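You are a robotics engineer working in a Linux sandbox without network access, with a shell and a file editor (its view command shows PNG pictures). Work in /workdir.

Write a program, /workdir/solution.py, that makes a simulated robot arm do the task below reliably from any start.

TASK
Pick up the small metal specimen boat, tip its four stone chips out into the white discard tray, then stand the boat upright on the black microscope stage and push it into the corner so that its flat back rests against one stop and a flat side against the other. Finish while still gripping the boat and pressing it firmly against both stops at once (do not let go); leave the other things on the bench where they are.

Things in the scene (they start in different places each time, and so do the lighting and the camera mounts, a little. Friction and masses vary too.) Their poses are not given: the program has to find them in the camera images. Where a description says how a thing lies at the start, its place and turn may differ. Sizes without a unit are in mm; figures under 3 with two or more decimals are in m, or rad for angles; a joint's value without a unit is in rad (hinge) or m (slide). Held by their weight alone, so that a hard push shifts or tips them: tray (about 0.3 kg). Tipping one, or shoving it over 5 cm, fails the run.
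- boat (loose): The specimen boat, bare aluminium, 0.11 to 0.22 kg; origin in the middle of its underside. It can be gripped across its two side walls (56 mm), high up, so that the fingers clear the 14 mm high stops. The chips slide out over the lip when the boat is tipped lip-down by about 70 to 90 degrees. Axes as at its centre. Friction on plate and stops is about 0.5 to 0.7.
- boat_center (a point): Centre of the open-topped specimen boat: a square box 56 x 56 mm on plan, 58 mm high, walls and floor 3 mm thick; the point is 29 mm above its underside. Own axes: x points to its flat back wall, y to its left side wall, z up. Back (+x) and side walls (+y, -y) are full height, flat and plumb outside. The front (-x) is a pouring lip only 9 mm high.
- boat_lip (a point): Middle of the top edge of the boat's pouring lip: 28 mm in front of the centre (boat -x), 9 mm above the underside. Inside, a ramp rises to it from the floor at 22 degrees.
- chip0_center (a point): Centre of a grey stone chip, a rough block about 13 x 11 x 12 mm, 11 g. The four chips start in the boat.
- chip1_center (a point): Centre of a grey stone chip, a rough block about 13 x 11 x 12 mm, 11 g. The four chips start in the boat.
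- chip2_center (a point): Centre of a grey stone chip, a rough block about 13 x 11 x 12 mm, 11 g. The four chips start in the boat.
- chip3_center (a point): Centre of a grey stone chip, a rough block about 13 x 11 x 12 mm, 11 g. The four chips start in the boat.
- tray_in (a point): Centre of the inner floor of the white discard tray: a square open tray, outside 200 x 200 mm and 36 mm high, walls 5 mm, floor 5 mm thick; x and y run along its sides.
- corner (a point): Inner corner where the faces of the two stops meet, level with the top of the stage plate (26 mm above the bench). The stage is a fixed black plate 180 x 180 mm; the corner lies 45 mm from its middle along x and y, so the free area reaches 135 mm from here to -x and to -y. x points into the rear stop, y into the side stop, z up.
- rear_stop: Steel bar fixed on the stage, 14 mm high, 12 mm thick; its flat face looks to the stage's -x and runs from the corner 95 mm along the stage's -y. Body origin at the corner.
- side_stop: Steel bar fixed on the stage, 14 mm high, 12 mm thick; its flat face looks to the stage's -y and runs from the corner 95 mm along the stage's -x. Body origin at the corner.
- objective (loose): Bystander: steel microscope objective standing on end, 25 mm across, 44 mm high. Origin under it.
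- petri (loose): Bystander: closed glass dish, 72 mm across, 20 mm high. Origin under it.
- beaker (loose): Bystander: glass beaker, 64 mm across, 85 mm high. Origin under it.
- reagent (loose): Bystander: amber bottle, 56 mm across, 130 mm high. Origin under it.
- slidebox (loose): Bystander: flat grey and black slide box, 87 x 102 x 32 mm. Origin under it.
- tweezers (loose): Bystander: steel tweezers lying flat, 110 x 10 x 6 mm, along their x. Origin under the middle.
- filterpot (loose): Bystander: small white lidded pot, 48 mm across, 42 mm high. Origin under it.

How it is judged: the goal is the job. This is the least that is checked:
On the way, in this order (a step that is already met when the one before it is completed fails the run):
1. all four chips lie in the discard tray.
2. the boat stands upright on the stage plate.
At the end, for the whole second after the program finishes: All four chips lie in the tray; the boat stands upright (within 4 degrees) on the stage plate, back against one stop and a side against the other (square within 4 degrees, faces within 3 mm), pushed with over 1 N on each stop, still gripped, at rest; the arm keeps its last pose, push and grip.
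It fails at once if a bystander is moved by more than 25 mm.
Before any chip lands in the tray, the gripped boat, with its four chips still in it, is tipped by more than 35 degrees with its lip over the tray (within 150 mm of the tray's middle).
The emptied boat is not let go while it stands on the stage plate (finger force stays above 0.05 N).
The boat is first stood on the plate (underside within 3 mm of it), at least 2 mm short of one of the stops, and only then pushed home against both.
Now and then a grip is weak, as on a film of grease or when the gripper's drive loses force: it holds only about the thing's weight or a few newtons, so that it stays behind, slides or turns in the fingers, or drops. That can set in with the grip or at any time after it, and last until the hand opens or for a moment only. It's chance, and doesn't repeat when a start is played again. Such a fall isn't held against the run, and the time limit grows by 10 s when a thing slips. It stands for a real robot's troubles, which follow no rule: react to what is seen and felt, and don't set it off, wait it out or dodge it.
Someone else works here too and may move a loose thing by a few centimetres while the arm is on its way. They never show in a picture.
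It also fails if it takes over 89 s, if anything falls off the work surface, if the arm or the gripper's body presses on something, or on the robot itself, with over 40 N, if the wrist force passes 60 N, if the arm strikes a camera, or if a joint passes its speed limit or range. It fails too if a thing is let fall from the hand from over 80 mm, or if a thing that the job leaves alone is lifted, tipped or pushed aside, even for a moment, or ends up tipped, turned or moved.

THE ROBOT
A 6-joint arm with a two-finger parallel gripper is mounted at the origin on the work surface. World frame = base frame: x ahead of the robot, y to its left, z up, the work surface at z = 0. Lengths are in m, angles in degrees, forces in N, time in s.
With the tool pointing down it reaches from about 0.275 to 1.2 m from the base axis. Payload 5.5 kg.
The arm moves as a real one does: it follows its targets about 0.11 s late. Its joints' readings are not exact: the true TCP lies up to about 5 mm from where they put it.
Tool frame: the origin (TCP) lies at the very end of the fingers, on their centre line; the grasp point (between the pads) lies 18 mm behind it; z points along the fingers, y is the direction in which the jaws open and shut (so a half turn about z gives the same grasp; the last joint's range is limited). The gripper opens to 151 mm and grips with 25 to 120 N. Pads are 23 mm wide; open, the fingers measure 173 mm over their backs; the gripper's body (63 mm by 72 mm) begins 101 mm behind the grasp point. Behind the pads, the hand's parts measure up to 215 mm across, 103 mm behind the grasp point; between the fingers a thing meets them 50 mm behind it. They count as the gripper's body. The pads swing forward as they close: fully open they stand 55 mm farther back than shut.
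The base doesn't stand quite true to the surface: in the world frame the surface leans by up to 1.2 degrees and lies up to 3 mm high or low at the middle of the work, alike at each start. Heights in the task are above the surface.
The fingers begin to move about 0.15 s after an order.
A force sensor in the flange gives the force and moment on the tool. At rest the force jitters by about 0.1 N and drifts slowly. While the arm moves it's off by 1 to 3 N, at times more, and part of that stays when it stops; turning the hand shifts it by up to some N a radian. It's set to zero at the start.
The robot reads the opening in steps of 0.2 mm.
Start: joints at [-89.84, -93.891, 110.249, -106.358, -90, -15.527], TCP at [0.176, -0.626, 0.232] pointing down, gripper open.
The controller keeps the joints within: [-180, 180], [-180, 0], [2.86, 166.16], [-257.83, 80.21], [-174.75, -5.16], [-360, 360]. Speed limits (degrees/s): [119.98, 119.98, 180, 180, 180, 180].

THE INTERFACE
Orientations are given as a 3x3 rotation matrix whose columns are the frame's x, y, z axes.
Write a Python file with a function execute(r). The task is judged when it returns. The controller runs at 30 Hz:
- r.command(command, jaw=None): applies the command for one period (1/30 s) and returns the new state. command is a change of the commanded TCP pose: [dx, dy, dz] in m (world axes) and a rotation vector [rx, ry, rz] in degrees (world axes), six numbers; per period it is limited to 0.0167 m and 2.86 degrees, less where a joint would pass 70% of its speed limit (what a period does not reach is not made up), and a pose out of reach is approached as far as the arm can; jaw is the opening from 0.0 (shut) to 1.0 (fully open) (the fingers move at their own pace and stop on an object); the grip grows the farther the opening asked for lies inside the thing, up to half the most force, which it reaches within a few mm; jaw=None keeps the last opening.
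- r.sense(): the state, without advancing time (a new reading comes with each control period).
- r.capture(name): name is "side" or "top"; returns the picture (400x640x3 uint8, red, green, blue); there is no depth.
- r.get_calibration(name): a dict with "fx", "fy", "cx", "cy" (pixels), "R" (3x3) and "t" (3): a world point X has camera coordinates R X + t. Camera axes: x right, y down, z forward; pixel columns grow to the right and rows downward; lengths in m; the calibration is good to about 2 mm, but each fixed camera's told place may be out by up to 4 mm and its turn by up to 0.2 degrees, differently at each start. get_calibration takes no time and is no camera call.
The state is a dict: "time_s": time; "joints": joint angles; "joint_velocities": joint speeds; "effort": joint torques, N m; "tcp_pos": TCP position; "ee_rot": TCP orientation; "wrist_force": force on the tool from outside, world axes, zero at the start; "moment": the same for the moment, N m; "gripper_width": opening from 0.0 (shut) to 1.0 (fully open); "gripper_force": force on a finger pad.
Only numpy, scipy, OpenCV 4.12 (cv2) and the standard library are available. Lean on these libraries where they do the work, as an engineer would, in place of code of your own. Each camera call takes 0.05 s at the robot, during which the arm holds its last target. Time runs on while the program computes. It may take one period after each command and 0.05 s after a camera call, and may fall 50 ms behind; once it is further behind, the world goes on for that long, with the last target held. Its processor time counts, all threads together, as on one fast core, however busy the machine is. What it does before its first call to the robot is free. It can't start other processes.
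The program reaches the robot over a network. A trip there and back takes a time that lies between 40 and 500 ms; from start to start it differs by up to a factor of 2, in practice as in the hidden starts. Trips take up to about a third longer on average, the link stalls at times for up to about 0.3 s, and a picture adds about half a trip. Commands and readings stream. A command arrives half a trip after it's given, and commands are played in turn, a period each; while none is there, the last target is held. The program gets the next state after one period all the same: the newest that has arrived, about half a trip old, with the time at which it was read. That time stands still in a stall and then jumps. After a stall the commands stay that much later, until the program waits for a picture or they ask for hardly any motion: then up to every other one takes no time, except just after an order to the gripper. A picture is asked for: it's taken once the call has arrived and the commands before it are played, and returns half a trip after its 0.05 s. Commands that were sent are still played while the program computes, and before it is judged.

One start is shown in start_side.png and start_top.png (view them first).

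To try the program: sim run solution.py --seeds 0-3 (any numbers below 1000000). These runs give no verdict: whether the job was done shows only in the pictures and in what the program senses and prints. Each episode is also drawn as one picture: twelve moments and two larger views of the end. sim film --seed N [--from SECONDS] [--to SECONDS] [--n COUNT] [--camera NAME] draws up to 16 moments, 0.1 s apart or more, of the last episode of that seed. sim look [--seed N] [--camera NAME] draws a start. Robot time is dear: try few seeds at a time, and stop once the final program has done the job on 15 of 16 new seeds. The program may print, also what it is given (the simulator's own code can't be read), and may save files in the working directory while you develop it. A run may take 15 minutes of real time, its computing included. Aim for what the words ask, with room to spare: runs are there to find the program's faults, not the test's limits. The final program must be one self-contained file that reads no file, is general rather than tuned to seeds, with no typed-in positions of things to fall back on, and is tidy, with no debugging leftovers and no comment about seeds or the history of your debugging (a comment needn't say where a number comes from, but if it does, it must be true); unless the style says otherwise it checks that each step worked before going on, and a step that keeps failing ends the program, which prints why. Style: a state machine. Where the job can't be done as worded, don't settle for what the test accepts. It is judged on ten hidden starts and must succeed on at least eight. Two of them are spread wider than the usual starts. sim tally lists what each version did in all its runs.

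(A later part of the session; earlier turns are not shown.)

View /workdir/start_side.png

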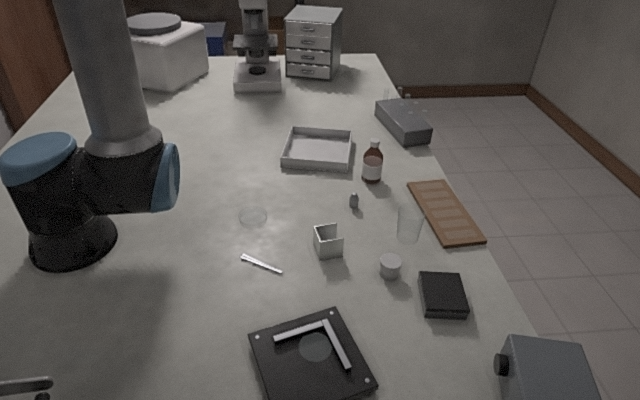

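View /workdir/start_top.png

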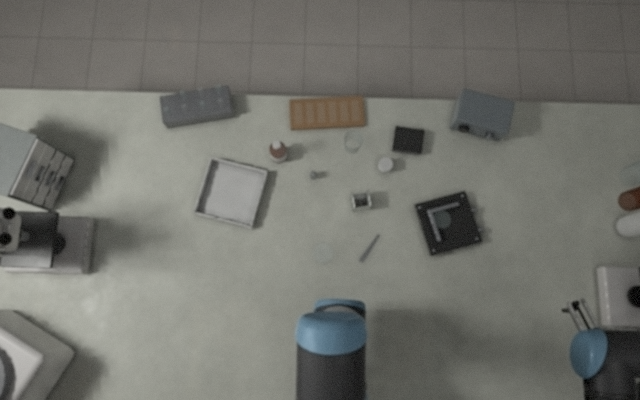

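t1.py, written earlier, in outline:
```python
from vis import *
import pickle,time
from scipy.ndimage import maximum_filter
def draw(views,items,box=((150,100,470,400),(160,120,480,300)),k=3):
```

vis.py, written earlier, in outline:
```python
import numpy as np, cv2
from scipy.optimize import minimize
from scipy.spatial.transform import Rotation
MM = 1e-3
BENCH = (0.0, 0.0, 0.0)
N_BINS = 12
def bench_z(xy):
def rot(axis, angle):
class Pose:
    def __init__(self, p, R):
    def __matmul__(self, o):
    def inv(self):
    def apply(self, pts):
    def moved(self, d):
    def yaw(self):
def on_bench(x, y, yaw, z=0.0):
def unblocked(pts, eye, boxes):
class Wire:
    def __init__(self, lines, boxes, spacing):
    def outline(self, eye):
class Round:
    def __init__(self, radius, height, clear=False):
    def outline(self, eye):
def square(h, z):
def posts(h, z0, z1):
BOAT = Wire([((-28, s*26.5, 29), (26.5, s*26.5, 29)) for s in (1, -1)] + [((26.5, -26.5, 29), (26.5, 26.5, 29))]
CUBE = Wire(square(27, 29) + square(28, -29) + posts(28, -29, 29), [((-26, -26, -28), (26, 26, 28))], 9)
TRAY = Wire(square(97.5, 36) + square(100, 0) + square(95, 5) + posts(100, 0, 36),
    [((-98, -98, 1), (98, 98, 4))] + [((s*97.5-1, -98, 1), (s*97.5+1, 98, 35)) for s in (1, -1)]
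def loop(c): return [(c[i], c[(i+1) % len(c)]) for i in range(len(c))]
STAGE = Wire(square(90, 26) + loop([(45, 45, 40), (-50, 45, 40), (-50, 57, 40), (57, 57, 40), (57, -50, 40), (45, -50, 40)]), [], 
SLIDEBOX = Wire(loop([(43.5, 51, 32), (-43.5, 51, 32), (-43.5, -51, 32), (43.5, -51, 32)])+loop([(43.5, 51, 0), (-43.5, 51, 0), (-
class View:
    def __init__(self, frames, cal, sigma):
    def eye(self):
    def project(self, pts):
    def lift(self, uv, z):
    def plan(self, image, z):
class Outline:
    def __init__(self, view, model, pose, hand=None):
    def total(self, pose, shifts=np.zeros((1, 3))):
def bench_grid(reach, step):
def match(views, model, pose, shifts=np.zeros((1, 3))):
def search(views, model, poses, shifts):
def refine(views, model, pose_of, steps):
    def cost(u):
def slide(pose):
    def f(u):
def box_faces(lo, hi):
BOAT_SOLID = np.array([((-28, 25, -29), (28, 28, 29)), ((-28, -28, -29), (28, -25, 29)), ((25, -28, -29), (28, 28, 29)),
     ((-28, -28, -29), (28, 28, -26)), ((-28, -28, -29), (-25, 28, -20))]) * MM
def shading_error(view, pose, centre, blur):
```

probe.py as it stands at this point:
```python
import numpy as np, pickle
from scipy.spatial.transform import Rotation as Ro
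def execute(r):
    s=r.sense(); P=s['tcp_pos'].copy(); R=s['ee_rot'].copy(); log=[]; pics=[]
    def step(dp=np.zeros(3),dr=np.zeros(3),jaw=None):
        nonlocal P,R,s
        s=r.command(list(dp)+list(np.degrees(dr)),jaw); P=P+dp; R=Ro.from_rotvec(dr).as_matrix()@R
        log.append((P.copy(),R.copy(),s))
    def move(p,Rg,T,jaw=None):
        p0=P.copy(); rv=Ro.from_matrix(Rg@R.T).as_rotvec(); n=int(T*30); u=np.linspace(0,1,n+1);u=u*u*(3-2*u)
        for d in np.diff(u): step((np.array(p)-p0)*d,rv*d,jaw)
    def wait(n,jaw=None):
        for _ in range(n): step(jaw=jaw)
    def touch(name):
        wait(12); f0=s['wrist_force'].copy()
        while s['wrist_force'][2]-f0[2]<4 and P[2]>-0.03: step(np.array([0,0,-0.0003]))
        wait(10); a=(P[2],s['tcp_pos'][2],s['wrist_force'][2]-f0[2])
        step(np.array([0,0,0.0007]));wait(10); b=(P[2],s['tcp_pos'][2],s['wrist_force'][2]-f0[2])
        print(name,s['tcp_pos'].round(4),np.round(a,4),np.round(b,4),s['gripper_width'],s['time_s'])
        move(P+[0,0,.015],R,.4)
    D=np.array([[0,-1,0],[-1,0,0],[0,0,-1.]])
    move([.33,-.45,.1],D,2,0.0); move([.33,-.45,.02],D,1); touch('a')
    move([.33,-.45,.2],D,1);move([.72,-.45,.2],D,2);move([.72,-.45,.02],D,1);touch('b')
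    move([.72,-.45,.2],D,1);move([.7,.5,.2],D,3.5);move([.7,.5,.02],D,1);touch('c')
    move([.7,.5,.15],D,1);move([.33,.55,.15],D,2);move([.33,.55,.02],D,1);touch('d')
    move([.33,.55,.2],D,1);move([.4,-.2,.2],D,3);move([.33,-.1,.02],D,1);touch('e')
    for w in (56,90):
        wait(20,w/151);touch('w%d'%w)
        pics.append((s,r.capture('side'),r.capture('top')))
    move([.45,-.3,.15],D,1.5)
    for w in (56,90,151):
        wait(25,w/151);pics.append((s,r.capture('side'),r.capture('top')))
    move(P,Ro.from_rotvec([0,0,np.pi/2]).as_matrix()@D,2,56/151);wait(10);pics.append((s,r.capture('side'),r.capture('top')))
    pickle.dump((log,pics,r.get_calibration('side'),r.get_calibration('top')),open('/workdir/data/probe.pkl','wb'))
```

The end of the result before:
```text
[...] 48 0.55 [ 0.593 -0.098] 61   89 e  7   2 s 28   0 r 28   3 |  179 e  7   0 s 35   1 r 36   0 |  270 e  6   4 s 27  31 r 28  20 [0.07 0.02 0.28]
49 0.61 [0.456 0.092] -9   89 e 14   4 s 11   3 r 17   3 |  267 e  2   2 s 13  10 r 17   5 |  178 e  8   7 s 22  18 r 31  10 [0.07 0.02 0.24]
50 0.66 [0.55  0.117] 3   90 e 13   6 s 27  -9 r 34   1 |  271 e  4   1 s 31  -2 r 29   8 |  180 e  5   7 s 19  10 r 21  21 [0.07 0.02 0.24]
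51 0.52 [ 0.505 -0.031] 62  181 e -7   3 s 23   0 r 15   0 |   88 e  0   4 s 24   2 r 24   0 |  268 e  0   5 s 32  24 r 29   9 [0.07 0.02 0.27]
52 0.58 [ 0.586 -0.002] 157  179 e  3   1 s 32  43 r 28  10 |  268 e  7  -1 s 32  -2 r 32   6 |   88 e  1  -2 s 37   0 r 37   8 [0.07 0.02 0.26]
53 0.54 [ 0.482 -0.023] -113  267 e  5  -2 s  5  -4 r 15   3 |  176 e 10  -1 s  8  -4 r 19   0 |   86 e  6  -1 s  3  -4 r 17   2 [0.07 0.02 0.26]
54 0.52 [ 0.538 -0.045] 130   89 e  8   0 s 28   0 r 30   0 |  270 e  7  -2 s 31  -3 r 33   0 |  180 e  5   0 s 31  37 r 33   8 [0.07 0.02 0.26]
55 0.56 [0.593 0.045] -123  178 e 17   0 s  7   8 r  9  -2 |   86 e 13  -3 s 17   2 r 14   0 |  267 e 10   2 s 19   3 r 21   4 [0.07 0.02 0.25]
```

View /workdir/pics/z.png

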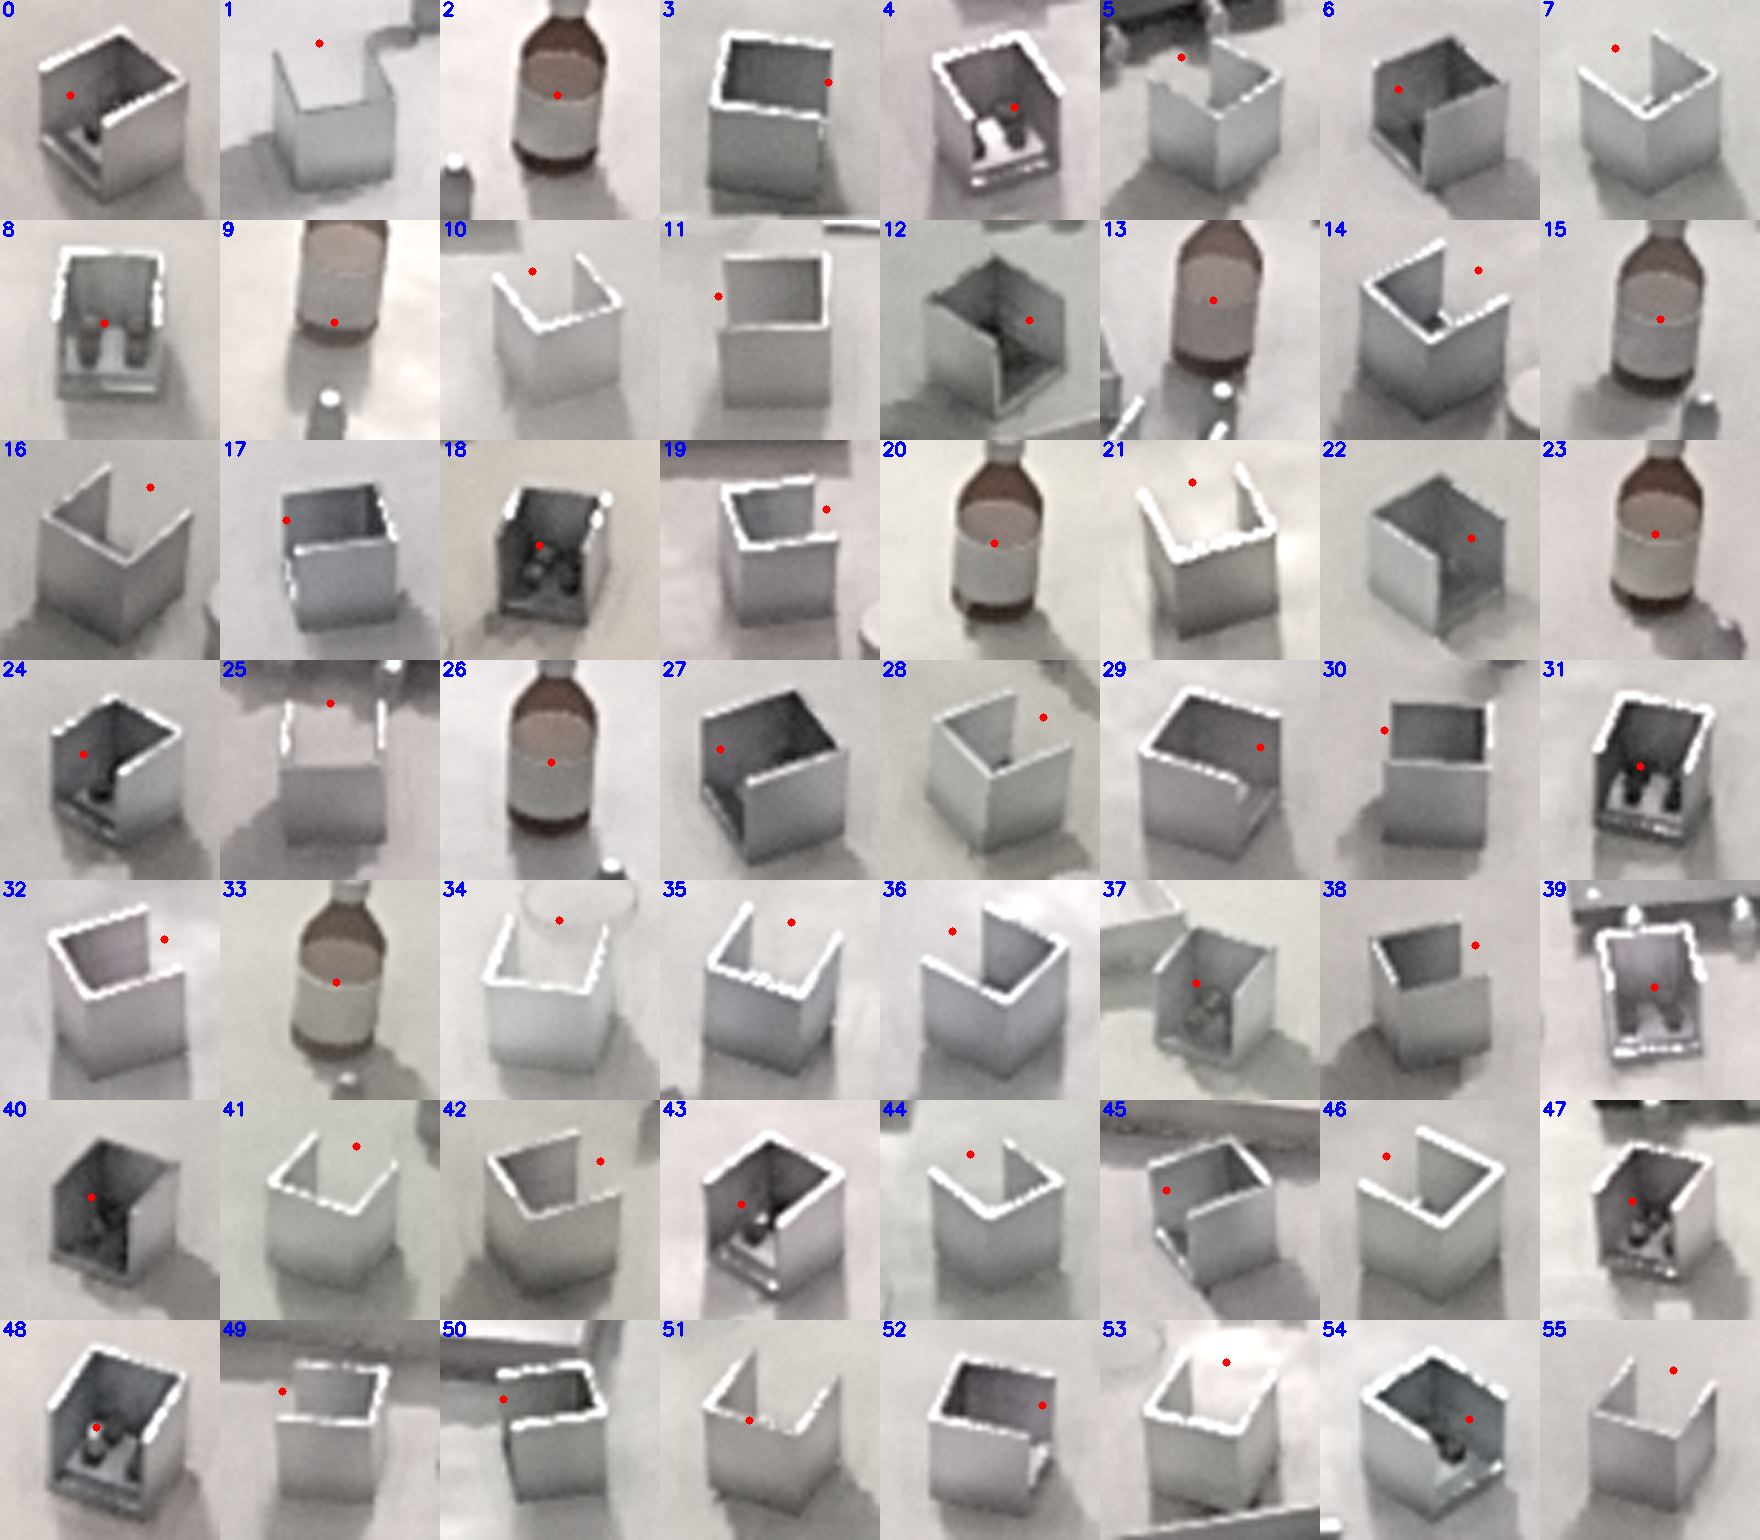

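```bash
cd /workdir; cat > t3.py <<'E'
from t1 import *
from scipy.optimize import least_squares
F=pickle.load(open('data/fits.pkl','rb'))
obs=[]
for i in F:
    side,top=load(i); side.edges=top.edges=None
    for n,z in(('tray',.025),('stage',.032),('boat',.005)):
        pt,ps,st,ss=F[i][n]
        if n=='boat' and (ps.p[0]>.72 or i==51): continue
        if st<.6 and n!='boat': print('low',i,n,st,ss)
        obs.append((side,top,side.project(ps.p+[0,0,z]),top.project(pt.p+[0,0,z]),ps.p[2]+z,i,n))
import vis
def res(u,free=True):
    vis.BENCH=tuple(u[:3])
    o=[u[3],u[3]] if free else [free,free]
    return np.array([(s.lift(a+o,z)-t.lift(b+o,z))[0,:2] for s,t,a,b,z,i,n in obs]).ravel()*1e3
r=least_squares(res,[0,0,0,0.],loss='soft_l1',f_scale=5,x_scale=[1e-3,1e-2,1e-2,1]);print(r.x,np.sqrt(np.diag(np.linalg.inv(r.jac.T@r.jac)))*4,r.fun.reshape(-1,2).std(0),r.fun.reshape(-1,2).mean(0))
e=r.fun.reshape(-1,2);ids=np.array([o[5] for o in obs])
print('within-start',np.concatenate([e[ids==i]-e[ids==i].mean(0) for i in F]).std(0))
for n in('tray','stage','boat'):
    a=np.array([[*F[i][n][1].p[:2],np.degrees(F[i][n][1].yaw),np.degrees(F[i][n][1].yaw-F[i][n][0].yaw)] for i in F]);print(n,a.min(0).round(2),a.max(0).round(2),a[:,3].mean(),a[:,3].std())
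E
python3 t3.py
```

```text
[ 0.01238985 -0.01644481 -0.00700529  0.21909804] [0.00299873 0.00560984 0.00163661 0.07982803] [5.55370022 6.45257239] [-0.10335863 -0.38197221]
within-start [2.6749648  2.98324655]
tray [  0.39  -0.4  -16.99  -1.63] [ 0.65  0.46 16.42  0.96] -0.24114773689378452 0.6081462041231874
stage [  0.4   -0.41 -19.69  -1.69] [ 0.62  0.41 18.83  0.7 ] -0.5639417391693143 0.502625324947823
boat [ 4.5000e-01 -1.2000e-01 -1.7302e+02  0.0000e+00] [  0.75   0.23 163.76   0.  ] 0.0 0.0
```

```bash
cd /workdir; python3 - <<'E'
t=open('probe.py').read()
a=t.index("    def touch"); b=t.index("    D=np")
t=t[:a]+'''    def touch(name,ext=0):
        move([P[0],P[1],.0124-.0164*P[0]-.007*P[1]+.006-ext],R,.6)
        wait(10); f0=s['wrist_force'].copy()
        while s['wrist_force'][2]-f0[2]<1.5 and P[2]>-0.03: step(np.array([0,0,-0.00007]))
        z=s['tcp_pos'][2]
        wait(8); a=(P[2]*1e3,s['tcp_pos'][2]*1e3,s['wrist_force'][2]-f0[2])
        step(np.array([0,0,0.0002]));wait(8); b=(P[2]*1e3,s['tcp_pos'][2]*1e3,s['wrist_force'][2]-f0[2])
        print(name,P[:2].round(3),round(z*1e3,2),np.round(a,2),np.round(b,2),round(s['gripper_width']*151,1),s['time_s'],f0.round(1))
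        move(P+[0,0,.015],R,.4)
'''+t[b:]
t=t.replace("touch('w%d'%w)","touch('w%d'%w,{56:.003,90:.011}[w])").replace(",.02],D",",.03],D")
open('probe.py','w').write(t)
E
sim run probe.py --seeds 0
```

```text
seed 0: ran (69.42 s, 0.05 s of it while the program computed)
  peaks (forces smoothed over 0.04 s; joint_speed as a share of its limit): {'wrist_N': 25.53, 'joint_speed': 0.5}
  printed:
    a [ 0.33 -0.45] 7.15 [ 6.76  7.06 13.3 ] [6.96 7.12 6.61] 0.0 8.9333 [ 2.2 -0.9 -0.1]
    b [ 0.72 -0.45] 3.35 [2.95 3.29 5.71] [3.15 3.34 2.89] 0.0 18.0667 [ 1.9 -0.7  0.4]
    c [0.7 0.5] 1.75 [1.39 1.7  5.66] [1.59 1.74 2.6 ] 0.0 26.4333 [ 1.9 -0.5  0.2]
    d [0.33 0.55] 5.26 [ 4.87  5.21 11.83] [5.07 5.25 6.41] 0.0 34.3667 [ 2.3 -0.2 -0.3]
    e [ 0.33 -0.1 ] 6.56 [ 6.2   6.48 13.31] [6.4  6.54 5.68] 0.0 44.8333 [ 2.3 -0.4  0.3]
    w56 [ 0.33 -0.1 ] 1.63 [ 1.03  1.46 22.1 ] [ 1.23  1.51 14.6 ] 56.0 52.0 [ 2.3 -0.6  0.4]
    w90 [ 0.33 -0.1 ] -7.15 [-7.53 -7.26 14.97] [-7.33 -7.19  6.88] 90.1 59.75 [ 2.3 -0.6  0.6]
seed 0 drawn, picture: /workdir/pics/film_60_0.png
1 run
```

```bash
cd /workdir; cat > t4.py <<'E'
from t1 import *
log,pics,cs,ct=pickle.load(open('data/probe.pkl','rb'))
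o=[]
for s,a,b in pics[2:]:
    v=View([a],cs,.6);T=Pose(s['tcp_pos'],s['ee_rot'])
    u0=v.project(T.apply([0,0,-.1])).astype(int)-[80,90];k=3
    im=cv2.resize(cv2.getRectSubPix(cv2.convertScaleAbs(a[:,:,::-1],alpha=1.6),(161,181),(float(u0[0]+80),float(u0[1]+90))),None,fx=k,fy=k,interpolation=cv2.INTER_CUBIC)
    for z in np.arange(0,.3,.025):
        for y in np.arange(-.1,.11,.025):
            p=v.project(T.apply([0,y,-z] if len(o)<3 else [y,0,-z])); cv2.circle(im,tuple(((p-u0+.5)*k).astype(int)),1,(0,0,255),-1)
    o.append(im)
cv2.imwrite('pics/z.png',np.hstack(o))
t=np.array([l[2]['time_s'] for l in log]);print(np.unique(np.diff(t).round(3),return_counts=True))
e=np.array([l[0]-l[2]['tcp_pos'] for l in log])*1e3;f=np.array([l[2]['wrist_force'] for l in log])
for i in list(range(195,275,3)):print(i,t[i].round(2),(log[i][0][2]*1e3).round(2),e[i].round(2),f[i].round(1),log[i][2]['gripper_force'])
w=[(l[2]['time_s'],l[2]['gripper_width']*151) for l in log[:70:4]];print(np.round(w,1).tolist())
E
python3 t4.py
```

View /workdir/pics/z.png

```text
(array([0.   , 0.017, 0.025, 0.033, 0.075, 0.167, 0.183, 0.217, 0.333,
       0.342, 0.35 , 0.367]), array([  14,    2,    1, 1959,    1,    1,    1,    1,    2,    1,    1,
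          1]))
195 6.5 10.68 [-0.    0.   -0.36] [ 2.3 -0.5  0.1] 0.0
198 6.6 10.47 [-0.   -0.   -0.35] [ 2.3 -0.7  0.2] 0.0
201 6.7 10.26 [-0.    0.   -0.36] [ 2.4 -0.5  0.2] 0.0
204 6.8 10.05 [ 0.    0.   -0.36] [ 2.1 -0.4  0.2] 0.0
207 6.9 9.84 [-0.    0.   -0.35] [ 1.9 -0.6  0.4] 0.0
210 7.0 9.63 [-0.01  0.   -0.36] [ 2.  -0.2  0.2] 0.0
213 7.1 9.42 [ 0.    0.   -0.36] [ 2.1 -0.3  0.2] 0.0
216 7.2 9.21 [-0.    0.   -0.36] [ 2.1 -0.3  0.1] 0.0
219 7.3 9.0 [-0.   -0.   -0.36] [ 2.3 -0.5  0. ] 0.0
222 7.4 8.79 [-0.    0.   -0.36] [ 2.2 -0.6  0.2] 0.0
225 7.5 8.58 [ 0.    0.   -0.36] [ 2.4 -0.7  0.2] 0.0
228 7.6 8.37 [ 0.    0.   -0.36] [ 2.4 -0.6  0.1] 0.0
231 7.7 8.16 [-0.   -0.   -0.35] [ 2.4 -0.5  0. ] 0.0
234 7.8 7.95 [-0.    0.   -0.36] [ 2.6 -0.3  0. ] 0.0
237 7.9 7.74 [-0.    0.   -0.36] [ 2.4 -0.3  0.1] 0.0
240 8.0 7.53 [-0.    0.   -0.36] [ 2.4 -0.5  0.1] 0.0
243 8.1 7.32 [-0.    0.   -0.36] [ 2.7 -0.2  0.3] 0.0
246 8.2 7.11 [-0.    0.01 -0.36] [ 2.5 -0.5  0.2] 0.0
249 8.3 6.9 [ 0.   -0.   -0.35] [ 2.5 -0.6  0.2] 0.009657932149593762
252 8.4 6.76 [-0.01  0.04 -0.36] [1.2 2.  6.4] 3.02660141920569
255 8.5 6.76 [-0.01  0.07 -0.3 ] [ 0.1  5.5 12.9] 6.276793366788027
258 8.6 6.76 [-0.02  0.07 -0.3 ] [-0.3  5.8 13.5] 6.515236317105746
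261 8.7 6.96 [-0.02  0.08 -0.11] [-0.1  5.8 13.2] 6.453879556897704
264 8.8 6.96 [-0.02  0.05 -0.14] [0.8 3.2 8. ] 3.820870541039767
267 8.9 6.96 [-0.02  0.05 -0.16] [0.9 2.4 6.4] 3.1135348415045883
270 9.0 8.07 [-0.01  0.05  0.95] [1.  2.5 6.6] 3.1521627525035
273 9.1 12.6 [ 0.01 -0.03  5.32] [ 2.1 -0.6 -0.2] 0.006900138173477899
[[0.0, 150.9], [0.1, 150.9], [0.3, 143.0], [0.4, 124.4], [0.5, 100.0], [0.7, 75.2], [0.8, 54.0], [0.9, 32.5], [1.1, 11.3], [1.2, 0.0], [1.3, 0.0], [1.5, 0.0], [1.6, 0.0], [1.7, -0.0], [1.9, 0.0], [2.0, 0.0], [2.1, 0.0], [2.3, 0.0]]
```

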